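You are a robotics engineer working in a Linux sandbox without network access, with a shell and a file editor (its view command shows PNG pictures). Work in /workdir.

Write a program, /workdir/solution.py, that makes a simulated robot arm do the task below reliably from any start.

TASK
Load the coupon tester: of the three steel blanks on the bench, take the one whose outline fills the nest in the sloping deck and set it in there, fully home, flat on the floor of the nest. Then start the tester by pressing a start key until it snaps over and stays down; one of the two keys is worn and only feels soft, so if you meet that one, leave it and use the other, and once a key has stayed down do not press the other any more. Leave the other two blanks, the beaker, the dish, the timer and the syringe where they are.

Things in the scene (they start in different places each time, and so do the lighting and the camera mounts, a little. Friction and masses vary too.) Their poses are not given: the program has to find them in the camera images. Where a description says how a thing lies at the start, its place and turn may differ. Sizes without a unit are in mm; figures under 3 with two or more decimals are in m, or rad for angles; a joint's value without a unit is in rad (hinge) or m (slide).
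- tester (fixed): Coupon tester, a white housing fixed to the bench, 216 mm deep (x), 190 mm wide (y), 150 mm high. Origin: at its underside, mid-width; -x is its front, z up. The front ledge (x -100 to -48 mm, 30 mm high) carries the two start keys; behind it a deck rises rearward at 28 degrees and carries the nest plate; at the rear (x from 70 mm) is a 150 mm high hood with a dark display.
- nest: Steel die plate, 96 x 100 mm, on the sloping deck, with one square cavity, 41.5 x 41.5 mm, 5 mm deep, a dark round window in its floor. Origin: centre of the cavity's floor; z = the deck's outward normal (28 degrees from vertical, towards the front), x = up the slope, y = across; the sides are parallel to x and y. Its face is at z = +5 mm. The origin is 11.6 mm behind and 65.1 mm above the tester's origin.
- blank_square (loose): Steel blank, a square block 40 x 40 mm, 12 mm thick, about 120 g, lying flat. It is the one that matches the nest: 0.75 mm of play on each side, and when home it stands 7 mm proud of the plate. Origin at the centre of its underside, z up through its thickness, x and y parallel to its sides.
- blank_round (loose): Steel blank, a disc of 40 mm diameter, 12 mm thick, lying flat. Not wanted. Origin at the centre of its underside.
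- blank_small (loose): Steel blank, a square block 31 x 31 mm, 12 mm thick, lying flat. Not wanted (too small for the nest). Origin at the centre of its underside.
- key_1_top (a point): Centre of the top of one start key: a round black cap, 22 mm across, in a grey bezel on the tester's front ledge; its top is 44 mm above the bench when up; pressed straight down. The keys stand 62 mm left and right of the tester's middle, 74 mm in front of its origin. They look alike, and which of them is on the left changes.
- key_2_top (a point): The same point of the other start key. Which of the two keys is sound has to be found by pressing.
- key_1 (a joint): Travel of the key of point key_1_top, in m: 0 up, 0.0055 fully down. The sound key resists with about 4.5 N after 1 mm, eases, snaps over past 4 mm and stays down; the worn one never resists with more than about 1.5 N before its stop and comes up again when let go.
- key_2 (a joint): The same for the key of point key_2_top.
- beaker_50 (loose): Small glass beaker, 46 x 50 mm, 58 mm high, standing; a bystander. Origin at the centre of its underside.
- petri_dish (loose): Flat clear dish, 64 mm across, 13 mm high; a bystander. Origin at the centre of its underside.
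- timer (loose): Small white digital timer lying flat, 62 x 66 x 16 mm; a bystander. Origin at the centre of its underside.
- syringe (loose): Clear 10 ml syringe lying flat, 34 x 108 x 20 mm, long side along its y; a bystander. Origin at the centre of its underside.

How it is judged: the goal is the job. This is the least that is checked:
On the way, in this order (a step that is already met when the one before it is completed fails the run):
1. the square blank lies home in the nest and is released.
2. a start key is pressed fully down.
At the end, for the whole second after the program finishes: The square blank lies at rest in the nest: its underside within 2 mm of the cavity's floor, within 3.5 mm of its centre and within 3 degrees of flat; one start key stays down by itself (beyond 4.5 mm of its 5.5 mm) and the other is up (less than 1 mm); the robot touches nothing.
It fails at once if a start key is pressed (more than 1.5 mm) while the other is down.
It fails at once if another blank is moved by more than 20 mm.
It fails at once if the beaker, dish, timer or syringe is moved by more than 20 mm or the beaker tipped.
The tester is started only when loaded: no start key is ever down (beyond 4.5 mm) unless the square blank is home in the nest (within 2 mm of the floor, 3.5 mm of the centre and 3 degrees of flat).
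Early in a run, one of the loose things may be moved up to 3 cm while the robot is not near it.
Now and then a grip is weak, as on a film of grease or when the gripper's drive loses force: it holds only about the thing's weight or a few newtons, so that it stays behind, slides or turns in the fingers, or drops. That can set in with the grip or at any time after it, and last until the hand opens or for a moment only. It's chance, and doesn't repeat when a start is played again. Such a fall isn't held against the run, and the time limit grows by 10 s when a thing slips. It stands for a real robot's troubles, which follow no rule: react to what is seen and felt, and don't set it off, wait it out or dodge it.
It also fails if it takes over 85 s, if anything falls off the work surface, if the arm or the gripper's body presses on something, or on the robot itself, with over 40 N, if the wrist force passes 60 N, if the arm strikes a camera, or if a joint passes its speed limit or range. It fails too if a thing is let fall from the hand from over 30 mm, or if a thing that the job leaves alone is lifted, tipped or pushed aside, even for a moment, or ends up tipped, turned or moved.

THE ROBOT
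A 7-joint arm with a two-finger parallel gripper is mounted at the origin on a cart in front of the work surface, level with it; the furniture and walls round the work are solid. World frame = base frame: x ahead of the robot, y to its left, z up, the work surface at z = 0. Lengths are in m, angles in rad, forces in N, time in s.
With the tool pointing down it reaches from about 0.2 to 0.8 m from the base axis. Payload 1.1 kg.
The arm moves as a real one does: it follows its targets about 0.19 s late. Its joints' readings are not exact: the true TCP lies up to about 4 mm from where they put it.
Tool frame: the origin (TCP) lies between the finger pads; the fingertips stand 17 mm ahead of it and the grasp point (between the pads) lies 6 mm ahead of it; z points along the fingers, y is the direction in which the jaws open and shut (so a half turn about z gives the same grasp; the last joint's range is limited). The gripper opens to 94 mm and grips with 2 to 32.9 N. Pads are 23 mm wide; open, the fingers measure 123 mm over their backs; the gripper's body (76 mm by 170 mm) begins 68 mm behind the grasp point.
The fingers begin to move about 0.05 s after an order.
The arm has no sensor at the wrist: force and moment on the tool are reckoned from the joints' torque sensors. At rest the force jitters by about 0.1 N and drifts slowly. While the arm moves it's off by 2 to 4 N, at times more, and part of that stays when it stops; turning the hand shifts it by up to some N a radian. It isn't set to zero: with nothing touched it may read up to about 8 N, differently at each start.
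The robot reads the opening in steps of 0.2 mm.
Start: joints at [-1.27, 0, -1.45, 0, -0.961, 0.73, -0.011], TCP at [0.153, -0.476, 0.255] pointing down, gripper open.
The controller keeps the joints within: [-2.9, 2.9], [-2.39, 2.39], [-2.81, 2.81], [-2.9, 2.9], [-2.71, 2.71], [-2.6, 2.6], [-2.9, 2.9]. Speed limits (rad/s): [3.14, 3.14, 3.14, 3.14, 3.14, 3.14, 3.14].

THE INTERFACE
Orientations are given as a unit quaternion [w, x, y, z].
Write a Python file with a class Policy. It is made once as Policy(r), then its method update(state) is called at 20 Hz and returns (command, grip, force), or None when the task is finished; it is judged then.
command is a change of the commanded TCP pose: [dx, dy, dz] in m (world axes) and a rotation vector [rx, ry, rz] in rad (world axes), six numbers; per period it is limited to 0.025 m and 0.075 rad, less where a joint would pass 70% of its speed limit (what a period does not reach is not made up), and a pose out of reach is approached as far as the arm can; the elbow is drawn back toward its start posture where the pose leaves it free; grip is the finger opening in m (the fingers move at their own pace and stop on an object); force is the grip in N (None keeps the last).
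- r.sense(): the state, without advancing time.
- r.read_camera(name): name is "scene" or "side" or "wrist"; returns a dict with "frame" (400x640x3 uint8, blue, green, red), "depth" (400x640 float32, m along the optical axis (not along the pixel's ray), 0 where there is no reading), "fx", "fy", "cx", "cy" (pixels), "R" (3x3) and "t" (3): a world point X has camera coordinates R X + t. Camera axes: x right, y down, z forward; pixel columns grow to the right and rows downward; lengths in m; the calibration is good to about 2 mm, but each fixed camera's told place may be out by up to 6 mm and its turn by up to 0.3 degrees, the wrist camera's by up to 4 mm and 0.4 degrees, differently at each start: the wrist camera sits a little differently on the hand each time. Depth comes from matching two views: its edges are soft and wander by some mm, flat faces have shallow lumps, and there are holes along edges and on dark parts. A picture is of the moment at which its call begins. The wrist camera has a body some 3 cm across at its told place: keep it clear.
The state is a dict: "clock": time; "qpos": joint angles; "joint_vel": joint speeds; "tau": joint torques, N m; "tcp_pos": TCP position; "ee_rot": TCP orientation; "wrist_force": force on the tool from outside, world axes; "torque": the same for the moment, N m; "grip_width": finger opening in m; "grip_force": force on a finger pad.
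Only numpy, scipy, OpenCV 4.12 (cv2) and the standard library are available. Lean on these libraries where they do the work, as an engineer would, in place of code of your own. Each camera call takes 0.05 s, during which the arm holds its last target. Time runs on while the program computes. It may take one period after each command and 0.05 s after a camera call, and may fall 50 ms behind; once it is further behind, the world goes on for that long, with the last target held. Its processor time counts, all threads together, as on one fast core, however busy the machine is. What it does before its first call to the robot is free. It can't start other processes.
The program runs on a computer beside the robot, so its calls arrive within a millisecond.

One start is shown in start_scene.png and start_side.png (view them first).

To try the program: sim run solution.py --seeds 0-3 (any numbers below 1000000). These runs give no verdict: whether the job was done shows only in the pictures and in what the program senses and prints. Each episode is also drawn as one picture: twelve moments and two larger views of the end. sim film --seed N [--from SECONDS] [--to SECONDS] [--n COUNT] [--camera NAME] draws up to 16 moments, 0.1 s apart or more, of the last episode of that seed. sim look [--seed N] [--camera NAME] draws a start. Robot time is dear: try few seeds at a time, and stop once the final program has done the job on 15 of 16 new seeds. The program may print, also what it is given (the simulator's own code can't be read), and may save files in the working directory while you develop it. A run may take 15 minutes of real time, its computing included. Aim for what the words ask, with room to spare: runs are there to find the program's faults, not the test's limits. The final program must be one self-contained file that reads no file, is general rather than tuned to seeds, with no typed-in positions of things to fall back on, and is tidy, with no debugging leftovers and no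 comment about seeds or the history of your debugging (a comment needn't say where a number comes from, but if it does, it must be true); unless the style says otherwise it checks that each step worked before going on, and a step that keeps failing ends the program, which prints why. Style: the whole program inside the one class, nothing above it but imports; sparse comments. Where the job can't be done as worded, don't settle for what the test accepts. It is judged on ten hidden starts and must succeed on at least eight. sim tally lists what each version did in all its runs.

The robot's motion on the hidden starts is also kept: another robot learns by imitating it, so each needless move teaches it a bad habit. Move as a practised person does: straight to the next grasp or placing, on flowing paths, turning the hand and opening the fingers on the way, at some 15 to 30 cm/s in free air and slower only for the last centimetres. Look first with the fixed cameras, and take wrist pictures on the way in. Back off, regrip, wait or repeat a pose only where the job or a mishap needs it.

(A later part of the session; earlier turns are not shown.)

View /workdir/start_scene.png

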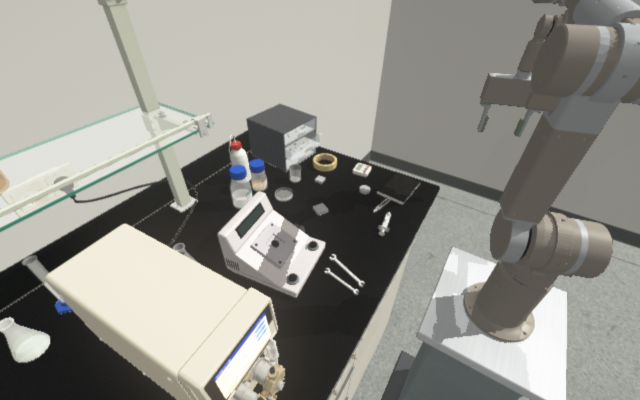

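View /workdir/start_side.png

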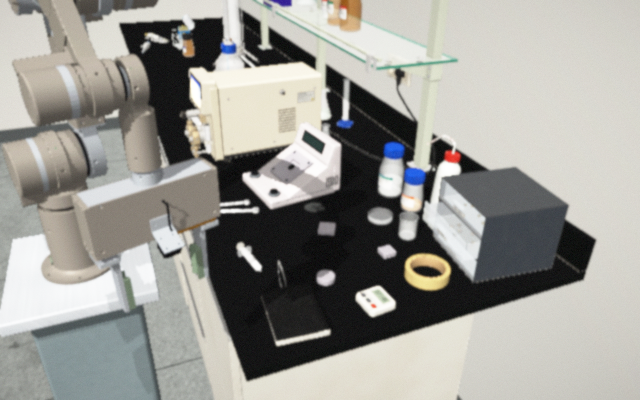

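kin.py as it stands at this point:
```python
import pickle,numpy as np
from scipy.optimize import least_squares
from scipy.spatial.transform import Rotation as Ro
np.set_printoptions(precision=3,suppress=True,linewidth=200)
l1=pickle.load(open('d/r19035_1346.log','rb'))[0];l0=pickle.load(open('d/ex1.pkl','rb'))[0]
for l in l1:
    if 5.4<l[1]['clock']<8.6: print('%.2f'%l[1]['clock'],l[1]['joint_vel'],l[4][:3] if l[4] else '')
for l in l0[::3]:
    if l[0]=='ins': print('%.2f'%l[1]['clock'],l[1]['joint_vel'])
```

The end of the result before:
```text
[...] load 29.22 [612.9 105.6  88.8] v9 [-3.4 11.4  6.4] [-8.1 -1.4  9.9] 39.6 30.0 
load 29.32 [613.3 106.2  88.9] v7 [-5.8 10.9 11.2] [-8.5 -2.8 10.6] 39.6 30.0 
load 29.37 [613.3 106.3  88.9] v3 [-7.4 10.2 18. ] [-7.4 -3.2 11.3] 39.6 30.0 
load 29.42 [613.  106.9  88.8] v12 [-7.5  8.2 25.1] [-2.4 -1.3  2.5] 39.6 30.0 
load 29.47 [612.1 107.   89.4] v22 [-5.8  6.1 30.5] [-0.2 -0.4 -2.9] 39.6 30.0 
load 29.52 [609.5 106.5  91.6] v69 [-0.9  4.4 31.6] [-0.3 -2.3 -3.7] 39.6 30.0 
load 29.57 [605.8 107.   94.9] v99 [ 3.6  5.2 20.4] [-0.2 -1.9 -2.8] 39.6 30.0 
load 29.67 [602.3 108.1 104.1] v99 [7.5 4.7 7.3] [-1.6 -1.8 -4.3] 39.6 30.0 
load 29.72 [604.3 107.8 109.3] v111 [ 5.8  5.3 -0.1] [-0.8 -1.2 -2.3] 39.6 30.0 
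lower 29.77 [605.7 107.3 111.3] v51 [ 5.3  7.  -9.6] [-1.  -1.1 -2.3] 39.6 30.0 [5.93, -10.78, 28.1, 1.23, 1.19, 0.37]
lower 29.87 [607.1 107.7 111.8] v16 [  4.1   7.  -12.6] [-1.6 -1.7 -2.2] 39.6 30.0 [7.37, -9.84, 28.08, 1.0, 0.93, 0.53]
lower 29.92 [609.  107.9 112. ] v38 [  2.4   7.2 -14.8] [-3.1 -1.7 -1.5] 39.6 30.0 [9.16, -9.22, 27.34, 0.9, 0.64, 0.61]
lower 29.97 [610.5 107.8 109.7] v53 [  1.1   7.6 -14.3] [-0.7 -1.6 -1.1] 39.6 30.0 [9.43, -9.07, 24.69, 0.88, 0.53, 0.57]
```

```bash
cd /workdir; cat > kin.py <<'E'
import pickle,numpy as np,glob
from scipy.spatial.transform import Rotation as Ro
np.set_printoptions(precision=2,suppress=True,linewidth=200)
l=pickle.load(open('d/r19950_1636.log','rb'))[0]
for i,x in enumerate(l[:-1]):
    t=x[1]['clock']
    if (t<7.3 and i%2) or (19<t<24.5 and i%3==0):
        R=Ro.from_quat(x[1]['ee_rot'],scalar_first=True)
        print(x[0],'%.2f'%t,x[1]['qpos'],x[1]['joint_vel'],(x[2][:3,3]-x[1]['tcp_pos'])*1000,np.degrees((Ro.from_matrix(x[2][:3,:3])*R.inv()).as_rotvec()),'%.1f %.3f'%(1000*np.linalg.norm(x[2][:3,3]-l[i-1][2][:3,3]),Ro.from_matrix(x[2][:3,:3]@l[i-1][2][:3,:3].T).magnitude()))
E
python3 kin.py
```

View /workdir/pics/film_13_4.png

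```text
pick 0.32 [-1.27  0.   -1.45  0.   -0.96  0.73 -0.01] [ 0. -0.  0. -0.  0.  0.  0.] [ 8.26  8.46 -0.93] [ 0. -0. -0.] 5.2 0.000
pick 0.42 [-1.27 -0.   -1.45  0.   -0.96  0.73 -0.01] [ 0.06 -0.06 -0.05  0.   -0.   -0.03  0.11] [18.27 19.52 -3.62] [0.07 0.02 0.16] 8.7 0.000
pick 0.52 [-1.25 -0.01 -1.46  0.   -0.96  0.72  0.01] [ 0.21 -0.16 -0.18  0.   -0.06 -0.07  0.21] [27.96 31.19 -6.63] [0.28 0.09 0.22] 12.2 0.001
pick 0.62 [-1.23 -0.03 -1.49  0.   -0.97  0.71  0.04] [ 0.33 -0.22 -0.26 -0.   -0.08 -0.11  0.33] [34.57 37.78 -8.07] [0.2  0.06 0.1 ] 12.5 0.001
pick 0.72 [-1.19 -0.06 -1.51  0.   -0.98  0.7   0.08] [ 0.42 -0.26 -0.3   0.   -0.08 -0.13  0.43] [37.25 40.83 -9.08] [ 0.18  0.06 -0.03] 12.5 0.002
pick 0.82 [-1.14 -0.08 -1.54  0.   -0.99  0.69  0.12] [ 0.47 -0.25 -0.29  0.   -0.08 -0.13  0.49] [38.01 41.9  -9.82] [ 0.19  0.07 -0.15] 12.5 0.002
pick 0.92 [-1.1  -0.1  -1.57  0.   -0.99  0.68  0.17] [ 0.5  -0.22 -0.27 -0.   -0.07 -0.12  0.53] [ 38.14  42.23 -10.31] [ 0.2   0.08 -0.24] 12.5 0.002
pick 1.02 [-1.04 -0.13 -1.6   0.   -1.    0.67  0.23] [ 0.52 -0.19 -0.25 -0.   -0.05 -0.11  0.55] [ 38.11  42.35 -10.7 ] [ 0.2   0.09 -0.31] 12.5 0.002
pick 1.12 [-0.99 -0.14 -1.62  0.   -1.    0.65  0.28] [ 0.53 -0.15 -0.22 -0.   -0.04 -0.1   0.57] [ 38.04  42.38 -11.01] [ 0.19  0.1  -0.37] 12.5 0.002
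pick 1.22 [-0.94 -0.16 -1.64  0.   -1.01  0.64  0.34] [ 0.54 -0.11 -0.19  0.   -0.02 -0.1   0.59] [ 37.93  42.4  -11.37] [ 0.19  0.11 -0.41] 12.5 0.003
pick 1.32 [-0.88 -0.17 -1.66  0.   -1.01  0.63  0.4 ] [ 0.55 -0.08 -0.16  0.   -0.   -0.09  0.6 ] [ 37.83  42.39 -11.72] [ 0.18  0.12 -0.44] 12.5 0.003
pick 1.42 [-0.83 -0.17 -1.67  0.   -1.01  0.63  0.46] [ 0.56 -0.03 -0.13 -0.   -0.   -0.08  0.61] [ 37.81  42.26 -12.1 ] [ 0.15  0.11 -0.46] 12.5 0.003
pick 1.52 [-0.77 -0.17 -1.69  0.   -1.01  0.62  0.52] [ 0.56  0.   -0.1  -0.   -0.   -0.08  0.62] [ 38.27  41.65 -12.36] [ 0.06  0.03 -0.47] 12.5 0.003
pick 1.62 [-0.72 -0.17 -1.69  0.   -1.01  0.61  0.59] [ 0.56  0.   -0.07  0.    0.03 -0.06  0.61] [ 39.2   40.74 -13.68] [ 0.01 -0.02 -0.46] 12.5 0.003
pick 1.72 [-0.66 -0.17 -1.7   0.   -1.    0.6   0.65] [ 0.56  0.06 -0.03 -0.    0.07 -0.06  0.61] [ 38.9   40.93 -16.58] [ 0.19  0.23 -0.45] 12.5 0.002
pick 1.82 [-0.6  -0.16 -1.7   0.   -1.    0.6   0.71] [ 0.55  0.13 -0.01 -0.    0.08 -0.05  0.6 ] [ 38.62  41.04 -17.98] [ 0.24  0.32 -0.43] 12.5 0.002
pick 1.92 [-0.55 -0.15 -1.7   0.   -0.99  0.59  0.77] [ 0.54  0.17  0.   -0.    0.1  -0.05  0.59] [ 38.71  40.83 -18.29] [ 0.19  0.3  -0.39] 12.5 0.002
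pick 2.02 [-0.5  -0.13 -1.7   0.   -0.98  0.59  0.82] [ 0.52  0.21  0.    0.    0.12 -0.04  0.57] [ 39.82  40.05 -17.21] [ 0.07  0.11 -0.35] 12.5 0.002
pick 2.12 [-0.45 -0.1  -1.7   0.   -0.96  0.59  0.88] [ 0.5   0.25  0.06  0.    0.13 -0.03  0.55] [ 49.72  47.81 -19.36] [-0.09 -0.18 -0.37] 25.0 0.003
pick 2.27 [-0.38 -0.07 -1.69  0.   -0.94  0.58  0.95] [ 0.42  0.25  0.11 -0.    0.13 -0.01  0.5 ] [ 43.73  40.81 -17.81] [-0.1  -0.25 -0.24] 12.5 0.001
pick 2.37 [-0.33 -0.04 -1.67  0.   -0.93  0.58  1.  ] [ 0.49  0.36  0.16  0.    0.18 -0.02  0.51] [ 50.48  49.06 -24.52] [-0.07 -0.18 -0.09] 25.0 0.001
pick 2.52 [-0.27  0.02 -1.65  0.   -0.9   0.58  1.07] [ 0.38  0.33  0.16 -0.    0.15 -0.    0.43] [ 42.85  40.3  -23.16] [-0.08 -0.27  0.01] 12.5 0.000
pick 2.62 [-0.22  0.06 -1.63  0.   -0.88  0.58  1.11] [ 0.43  0.44  0.22  0.    0.21 -0.02  0.43] [ 47.32  46.07 -33.51] [-0.05 -0.19  0.14] 24.2 0.000
pick 2.77 [-0.17  0.12 -1.6   0.   -0.86  0.57  1.17] [ 0.32  0.38  0.18 -0.    0.18 -0.02  0.35] [ 36.11  33.42 -32.99] [-0.05 -0.28  0.1 ] 10.7 0.000
pick 2.87 [-0.14  0.16 -1.58  0.   -0.83  0.57  1.2 ] [ 0.32  0.46  0.18  0.    0.23 -0.06  0.31] [ 30.81  21.3  -32.18] [-0.05 -0.19  9.43] 7.0 0.162
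pick 3.02 [-0.1   0.22 -1.56  0.   -0.81  0.56  1.23] [ 0.13  0.29  0.09  0.    0.12 -0.02 -0.19] [ 17.56   3.51 -11.77] [-0.06 -0.43 14.49] 1.1 0.053
pick 3.12 [-0.09  0.24 -1.55  0.   -0.79  0.56  1.16] [ 0.04  0.18  0.1  -0.    0.09 -0.01 -0.97] [13.08 -0.53 -6.07] [-0.14 -0.39 18.75] 1.9 0.093
pick 3.27 [-0.09  0.26 -1.54  0.   -0.79  0.56  1.01] [ 0.01  0.06  0.05 -0.    0.03 -0.   -1.  ] [ 9.13 -1.7  -3.41] [-0.2  -0.27 15.57] 0.9 0.051
pick 3.37 [-0.09  0.27 -1.54  0.   -0.78  0.56  0.9 ] [ 0.01  0.06  0.04  0.    0.03 -0.   -1.2 ] [ 9.   -2.18 -3.91] [-0.31 -0.11 18.24] 1.8 0.107
pick 3.52 [-0.09  0.27 -1.53 -0.   -0.78  0.56  0.74] [ 0.    0.05  0.03 -0.02  0.02  0.   -0.95] [ 8.01 -2.33 -3.4 ] [-0.33 -0.05 15.44] 0.9 0.055
pick 3.62 [-0.09  0.28 -1.53 -0.   -0.78  0.56  0.63] [ 0.01  0.06  0.04 -0.01  0.02 -0.   -1.19] [ 8.05 -2.21 -4.1 ] [-0.2  -0.12 18.39] 1.7 0.106
pick 3.77 [-0.09  0.29 -1.52 -0.   -0.78  0.56  0.47] [-0.    0.04  0.03 -0.    0.02  0.   -0.97] [ 7.06 -2.19 -3.67] [-0.1  -0.21 15.39] 0.9 0.054
pick 3.87 [-0.09  0.29 -1.52 -0.   -0.77  0.56  0.36] [ 0.    0.03  0.01 -0.    0.02  0.   -1.21] [ 7.77 -2.39 -4.51] [-0.08 -0.28 18.17] 1.8 0.105
pick 4.02 [-0.09  0.3  -1.52 -0.   -0.77  0.56  0.2 ] [-0.    0.03  0.01 -0.    0.02 -0.01 -0.97] [ 7.54 -2.49 -4.26] [-0.06 -0.27 15.11] 1.0 0.053
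pick 4.12 [-0.09  0.3  -1.52 -0.   -0.77  0.55  0.09] [-0.    0.04  0.02 -0.    0.02 -0.01 -1.2 ] [ 8.12 -2.67 -5.83] [-0.05 -0.24 17.4 ] 2.3 0.097
pick 4.27 [-0.09  0.31 -1.52 -0.   -0.77  0.55 -0.06] [-0.    0.04  0.02 -0.    0.02 -0.01 -0.96] [ 7.98 -2.76 -6.76] [-0.02 -0.21 13.61] 2.0 0.043
pick 4.37 [-0.09  0.31 -1.51 -0.   -0.76  0.55 -0.17] [ 0.    0.06  0.02 -0.    0.03 -0.02 -1.07] [  8.08  -2.86 -22.51] [ 0.01 -0.18  8.43] 14.1 0.000
pick 4.52 [-0.09  0.32 -1.51 -0.   -0.76  0.55 -0.28] [ 0.    0.11 -0.    0.    0.07 -0.08 -0.4 ] [  5.43  -2.64 -27.25] [ 0.05 -0.11  2.04] 4.9 0.000
pick 4.62 [-0.09  0.34 -1.51 -0.   -0.75  0.53 -0.31] [ 0.    0.18 -0.    0.    0.12 -0.13 -0.15] [  0.86  -2.27 -26.81] [0.1  0.32 0.56] 3.5 0.000
pick 4.72 [-0.09  0.36 -1.51 -0.   -0.73  0.52 -0.32] [-0.    0.16 -0.06  0.    0.09 -0.1  -0.05] [ -1.78  -2.04 -20.86] [0.11 0.46 0.01] 2.2 0.000
pick 4.82 [-0.09  0.37 -1.52 -0.   -0.73  0.51 -0.32] [ 0.    0.12 -0.06  0.    0.06 -0.08 -0.02] [ -0.8   -2.13 -12.61] [ 0.09  0.21 -0.19] 1.0 0.000
pick 4.92 [-0.09  0.38 -1.53 -0.   -0.72  0.51 -0.32] [-0.    0.07 -0.03 -0.    0.04 -0.05 -0.01] [-0.19 -2.19 -6.52] [ 0.08  0.09 -0.26] 0.5 0.000
settle 5.02 [-0.09  0.38 -1.53 -0.   -0.72  0.5  -0.32] [-0.02  0.03 -0.02  0.01  0.02 -0.03 -0.  ] [-0.18 -1.77 -2.82] [ 0.03  0.09 -0.19] 0.0 0.000
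settle 5.12 [-0.09  0.39 -1.53 -0.   -0.72  0.5  -0.32] [-0.01  0.01 -0.01  0.    0.01 -0.01 -0.  ] [-0.23 -0.91 -1.22] [ 0.01  0.11 -0.1 ] 0.0 0.000
pick 5.22 [-0.09  0.39 -1.53 -0.   -0.72  0.5  -0.32] [-0.01  0.   -0.    0.   -0.   -0.01 -0.  ] [-0.29 -0.38 -0.7 ] [ 0.    0.13 -0.04] 0.0 0.000
pick 5.32 [-0.09  0.39 -1.53 -0.   -0.72  0.5  -0.32] [-0.  0. -0.  0.  0. -0.  0.] [-0.3  -0.11 -0.51] [-0.    0.13 -0.01] 0.0 0.000
load 5.42 [-0.09  0.39 -1.53 -0.   -0.72  0.5  -0.32] [ 0. -0.  0.  0. -0.  0. -0.] [-0.1   0.03  6.71] [-0.13 -0.01 -0.15] 7.1 0.004
load 5.57 [-0.09  0.39 -1.53 -0.   -0.72  0.5  -0.32] [ 0.  0. -0. -0.  0.  0.  0.] [-0.05  0.21 19.03] [-0.2  -0.13 -0.27] 7.0 0.002
load 5.67 [-0.09  0.39 -1.53 -0.   -0.72  0.5  -0.32] [-0.   -0.07  0.   -0.   -0.05  0.08  0.05] [ 0.71  2.95 37.32] [-0.23 -1.23 -1.13] 10.5 0.017
load 5.77 [-0.09  0.37 -1.53 -0.   -0.73  0.51 -0.31] [-0.   -0.26  0.   -0.   -0.13  0.07  0.13] [ 5.92 16.92 62.98] [-0.04 -6.45 -5.07] 25.0 0.086
load 5.92 [-0.09  0.31 -1.53 -0.   -0.74  0.51 -0.28] [ 0.06 -0.47 -0.13 -0.   -0.06 -0.11  0.46] [ 2.8  30.7  52.03] [ 0.26 -8.74 -7.08] 11.8 0.054
load 6.02 [-0.08  0.25 -1.56 -0.   -0.75  0.48 -0.21] [ 0.21 -0.8  -0.48 -0.   -0.02 -0.41  0.86] [ 2.22 38.5  45.89] [  0.33 -10.11  -8.12] 11.5 0.055
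load 6.12 [-0.05  0.17 -1.62 -0.01 -0.75  0.44 -0.11] [ 0.33 -0.8  -0.55 -0.14  0.   -0.5   1.09] [ 3.36 42.17 37.74] [  0.09 -10.38  -8.32] 11.8 0.054
load 6.27 [ 0.01  0.06 -1.7  -0.05 -0.74  0.36  0.07] [ 0.42 -0.57 -0.44 -0.31  0.08 -0.4   1.06] [ 7.57 52.38 28.86] [ 0.31 -9.85 -7.66] 12.3 0.038
load 6.37 [ 0.06  0.01 -1.73 -0.09 -0.73  0.32  0.19] [ 0.59 -0.43 -0.37 -0.56  0.11 -0.4   1.51] [ 9.12 58.85 20.65] [ 0.2  -8.22 -5.86] 10.8 0.017
load 6.47 [ 0.13 -0.03 -1.77 -0.15 -0.72  0.29  0.34] [ 0.67 -0.26 -0.26 -0.62  0.11 -0.26  1.41] [ 9.39 56.97  5.35] [ 0.28 -4.86 -2.82] 9.4 0.000
load 6.62 [ 0.21 -0.04 -1.78 -0.22 -0.71  0.27  0.5 ] [ 0.41  0.02 -0.01 -0.3   0.09 -0.07  0.68] [  9.51  40.04 -19.93] [-0.11 -1.78 -0.09] 7.7 0.002
load 6.72 [ 0.25 -0.02 -1.78 -0.25 -0.69  0.26  0.56] [ 0.3   0.23  0.   -0.23  0.15 -0.1   0.46] [  7.11  28.35 -30.11] [-0.35 -0.79  0.45] 6.1 0.002
load 6.82 [ 0.27  0.   -1.79 -0.26 -0.68  0.25  0.6 ] [ 0.17  0.26 -0.04 -0.15  0.15 -0.12  0.28] [  4.65  19.42 -28.29] [-0.39 -0.53  0.51] 4.7 0.001
load 6.92 [ 0.28  0.03 -1.79 -0.28 -0.66  0.24  0.62] [ 0.11  0.23 -0.07 -0.13  0.13 -0.12  0.18] [  3.69  14.95 -20.45] [-0.39 -0.45  0.18] 2.6 0.004
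lower 7.12 [ 0.3   0.06 -1.8  -0.3  -0.65  0.22  0.64] [ 0.06  0.1   0.   -0.08  0.05 -0.03  0.1 ] [  4.51   8.82 -11.05] [-0.42 -0.91 -0.41] 2.5 0.000
lower 7.22 [ 0.31  0.07 -1.8  -0.31 -0.64  0.22  0.66] [ 0.07  0.13 -0.   -0.16  0.09 -0.07  0.17] [  2.53   6.98 -10.79] [-0.25 -0.63 -0.42] 1.7 0.000
put_back 19.02 [-0.1   0.38 -1.51 -0.   -0.73  0.52 -0.34] [ 0.    0.02 -0.01  0.    0.01 -0.02 -0.  ] [ 0.36  3.87 -2.09] [ 0.07 -0.44 -0.51] 0.9 0.000
put_back 19.17 [-0.1   0.38 -1.51 -0.   -0.73  0.52 -0.34] [-0.    0.02 -0.01  0.    0.01 -0.02 -0.  ] [ 0.44  3.88 -1.96] [ 0.06 -0.46 -0.51] 0.9 0.000
put_back 19.32 [-0.1   0.39 -1.51 -0.   -0.73  0.51 -0.34] [ 0.    0.02 -0.01 -0.    0.02 -0.02 -0.  ] [ 0.45  3.86 -1.92] [ 0.06 -0.46 -0.51] 0.9 0.000
put_back 19.47 [-0.1   0.39 -1.52 -0.   -0.72  0.51 -0.34] [-0.    0.02 -0.01 -0.    0.02 -0.02  0.  ] [ 0.47  3.86 -1.9 ] [ 0.06 -0.46 -0.51] 0.9 0.000
put_back 19.62 [-0.1   0.39 -1.52 -0.   -0.72  0.51 -0.34] [ 0.    0.02 -0.01  0.    0.02 -0.02  0.  ] [ 0.48  3.84 -1.88] [ 0.06 -0.47 -0.52] 0.9 0.000
settle 19.77 [-0.1   0.4  -1.52 -0.   -0.72  0.51 -0.34] [0.   0.   0.   0.   0.01 0.01 0.  ] [ 0.53  3.87 -1.02] [ 0.06 -0.49 -0.51] 0.0 0.000
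settle 19.92 [-0.1   0.4  -1.52 -0.   -0.72  0.51 -0.34] [ 0. -0.  0.  0.  0.  0.  0.] [ 0.53  3.86 -1.  ] [ 0.06 -0.5  -0.51] 0.0 0.000
settle 20.07 [-0.1   0.4  -1.52 -0.   -0.72  0.51 -0.34] [ 0. -0. -0.  0. -0. -0.  0.] [ 0.5   3.87 -1.02] [ 0.06 -0.49 -0.51] 0.0 0.000
settle 20.22 [-0.1   0.4  -1.52 -0.   -0.72  0.51 -0.34] [ 0. -0. -0.  0.  0. -0. -0.] [ 0.54  3.86 -0.99] [ 0.06 -0.5  -0.51] 0.0 0.000
settle 20.37 [-0.1   0.4  -1.52 -0.   -0.72  0.51 -0.34] [ 0. -0. -0. -0. -0.  0.  0.] [ 0.54  3.87 -0.99] [ 0.06 -0.5  -0.51] 0.0 0.000
settle 20.52 [-0.1   0.4  -1.52 -0.   -0.72  0.51 -0.34] [ 0.  0.  0. -0. -0.  0.  0.] [ 0.52  3.87 -0.99] [ 0.06 -0.49 -0.51] 0.0 0.000
settle 20.67 [-0.1   0.4  -1.52 -0.   -0.72  0.51 -0.34] [-0. -0. -0. -0.  0.  0.  0.] [ 0.5   3.87 -1.02] [ 0.06 -0.49 -0.51] 0.0 0.000
settle 20.82 [-0.1   0.4  -1.52 -0.   -0.72  0.51 -0.34] [ 0. -0.  0. -0.  0.  0. -0.] [ 0.53  3.86 -0.99] [ 0.06 -0.5  -0.51] 0.0 0.000
find_again 20.97 [-0.1   0.4  -1.52 -0.   -0.72  0.5  -0.34] [ 0.    0.03 -0.01  0.    0.03 -0.03  0.  ] [-0.85  4.    1.82] [ 0.08 -0.24 -0.51] 1.7 0.000
find_again 21.12 [-0.1   0.4  -1.52 -0.   -0.72  0.5  -0.34] [ 0. -0.  0.  0.  0. -0.  0.] [-0.17  3.96 19.35] [ 0.07 -0.38 -0.51] 7.0 0.000
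find_again 21.27 [-0.1   0.4  -1.52 -0.   -0.72  0.51 -0.34] [ 0.   -0.11  0.    0.   -0.13  0.14 -0.  ] [ 3.65  3.6  44.75] [ 0.06 -0.87 -0.51] 8.9 0.001
find_again 21.42 [-0.1   0.37 -1.5  -0.   -0.75  0.54 -0.34] [ 0.   -0.22  0.2   0.   -0.14  0.2  -0.01] [ 4.18  3.56 43.83] [ 0.13 -0.8  -0.53] 6.8 0.001
find_again 21.57 [-0.1   0.34 -1.47 -0.   -0.77  0.57 -0.34] [ 0.   -0.15  0.18  0.01 -0.13  0.19 -0.01] [ 0.27  3.33 30.21] [ 0.11 -0.28 -0.55] 4.7 0.000
find_again 21.72 [-0.1   0.32 -1.45 -0.   -0.78  0.59 -0.34] [-0.01 -0.09  0.12 -0.   -0.09  0.14 -0.  ] [ 0.04  3.85 20.12] [ 0.08 -0.34 -0.51] 2.6 0.000
find_again 21.87 [-0.1   0.31 -1.44 -0.   -0.79  0.61 -0.34] [ 0.   -0.05  0.07  0.   -0.05  0.08 -0.  ] [ 0.29  4.12 11.62] [ 0.06 -0.42 -0.49] 0.9 0.000
pick 22.02 [-0.1   0.3  -1.43 -0.   -0.8   0.62 -0.34] [ 0.   -0.02  0.03 -0.   -0.02  0.04  0.  ] [ 0.31  2.87 -1.38] [ 0.05 -0.45 -0.48] 7.0 0.000
pick 22.22 [-0.1   0.3  -1.42 -0.   -0.8   0.62 -0.34] [-0.01 -0.    0.    0.   -0.   -0.01 -0.02] [  0.24   0.28 -24.44] [ 0.03 -0.5  -0.4 ] 8.7 0.001
pick 22.42 [-0.1   0.31 -1.44 -0.   -0.79  0.6  -0.35] [-0.03  0.14 -0.18  0.    0.12 -0.2  -0.05] [ -2.71   1.93 -43.55] [ 0.19 -0.13 -0.26] 7.4 0.001
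pick 22.62 [-0.11  0.35 -1.48 -0.   -0.76  0.55 -0.35] [-0.01  0.16 -0.15  0.02  0.11 -0.15 -0.02] [  0.77   3.64 -25.43] [ 0.11 -0.66 -0.41] 4.8 0.000
pick 22.77 [-0.11  0.37 -1.5   0.   -0.74  0.53 -0.36] [-0.    0.13 -0.09  0.    0.1  -0.13 -0.01] [  0.49   3.83 -16.89] [ 0.09 -0.57 -0.46] 2.7 0.000
pick 22.92 [-0.11  0.39 -1.51  0.   -0.73  0.52 -0.36] [-0.    0.08 -0.05  0.    0.06 -0.08 -0.01] [ 0.72  3.82 -7.45] [ 0.07 -0.56 -0.49] 0.9 0.000
settle 23.07 [-0.11  0.4  -1.52  0.   -0.72  0.51 -0.36] [-0.    0.03 -0.02  0.    0.03 -0.04 -0.  ] [ 0.59  3.84 -1.22] [ 0.06 -0.51 -0.51] 0.0 0.000
settle 23.22 [-0.11  0.4  -1.52  0.   -0.72  0.5  -0.36] [ 0.    0.01 -0.01 -0.    0.01 -0.01 -0.  ] [0.36 3.86 1.25] [ 0.07 -0.46 -0.51] 0.0 0.000
settle 23.37 [-0.11  0.4  -1.52  0.   -0.72  0.5  -0.36] [ 0.  0. -0.  0. -0. -0.  0.] [0.25 3.89 1.71] [ 0.07 -0.43 -0.52] 0.0 0.000
settle 23.52 [-0.11  0.4  -1.52  0.   -0.72  0.5  -0.36] [-0.  0. -0. -0.  0. -0.  0.] [0.29 3.88 1.88] [ 0.07 -0.44 -0.52] 0.0 0.000
settle 23.67 [-0.11  0.4  -1.52  0.   -0.72  0.5  -0.36] [-0.  0.  0. -0.  0. -0.  0.] [0.35 3.89 2.01] [ 0.07 -0.45 -0.51] 0.0 0.000
settle 23.82 [-0.11  0.4  -1.52  0.   -0.72  0.5  -0.36] [-0.  0. -0.  0. -0. -0.  0.] [0.37 3.87 2.08] [ 0.07 -0.45 -0.51] 0.0 0.000
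settle 23.97 [-0.11  0.4  -1.52  0.   -0.72  0.5  -0.36] [-0.  0. -0.  0. -0. -0. -0.] [0.36 3.88 2.11] [ 0.07 -0.45 -0.51] 0.0 0.000
settle 24.12 [-0.11  0.4  -1.52  0.   -0.72  0.5  -0.36] [-0.  0.  0. -0.  0.  0.  0.] [0.36 3.89 2.12] [ 0.07 -0.45 -0.51] 0.0 0.000
pick 24.27 [-0.11  0.4  -1.52  0.   -0.72  0.5  -0.36] [-0.  0.  0. -0. -0. -0.  0.] [0.34 3.88 2.12] [ 0.07 -0.45 -0.51] 0.0 0.000
pick 24.42 [-0.11  0.4  -1.52  0.   -0.72  0.5  -0.36] [-0. -0.  0.  0. -0.  0.  0.] [0.34 3.82 2.13] [ 0.06 -0.44 -0.51] 0.0 0.000
```

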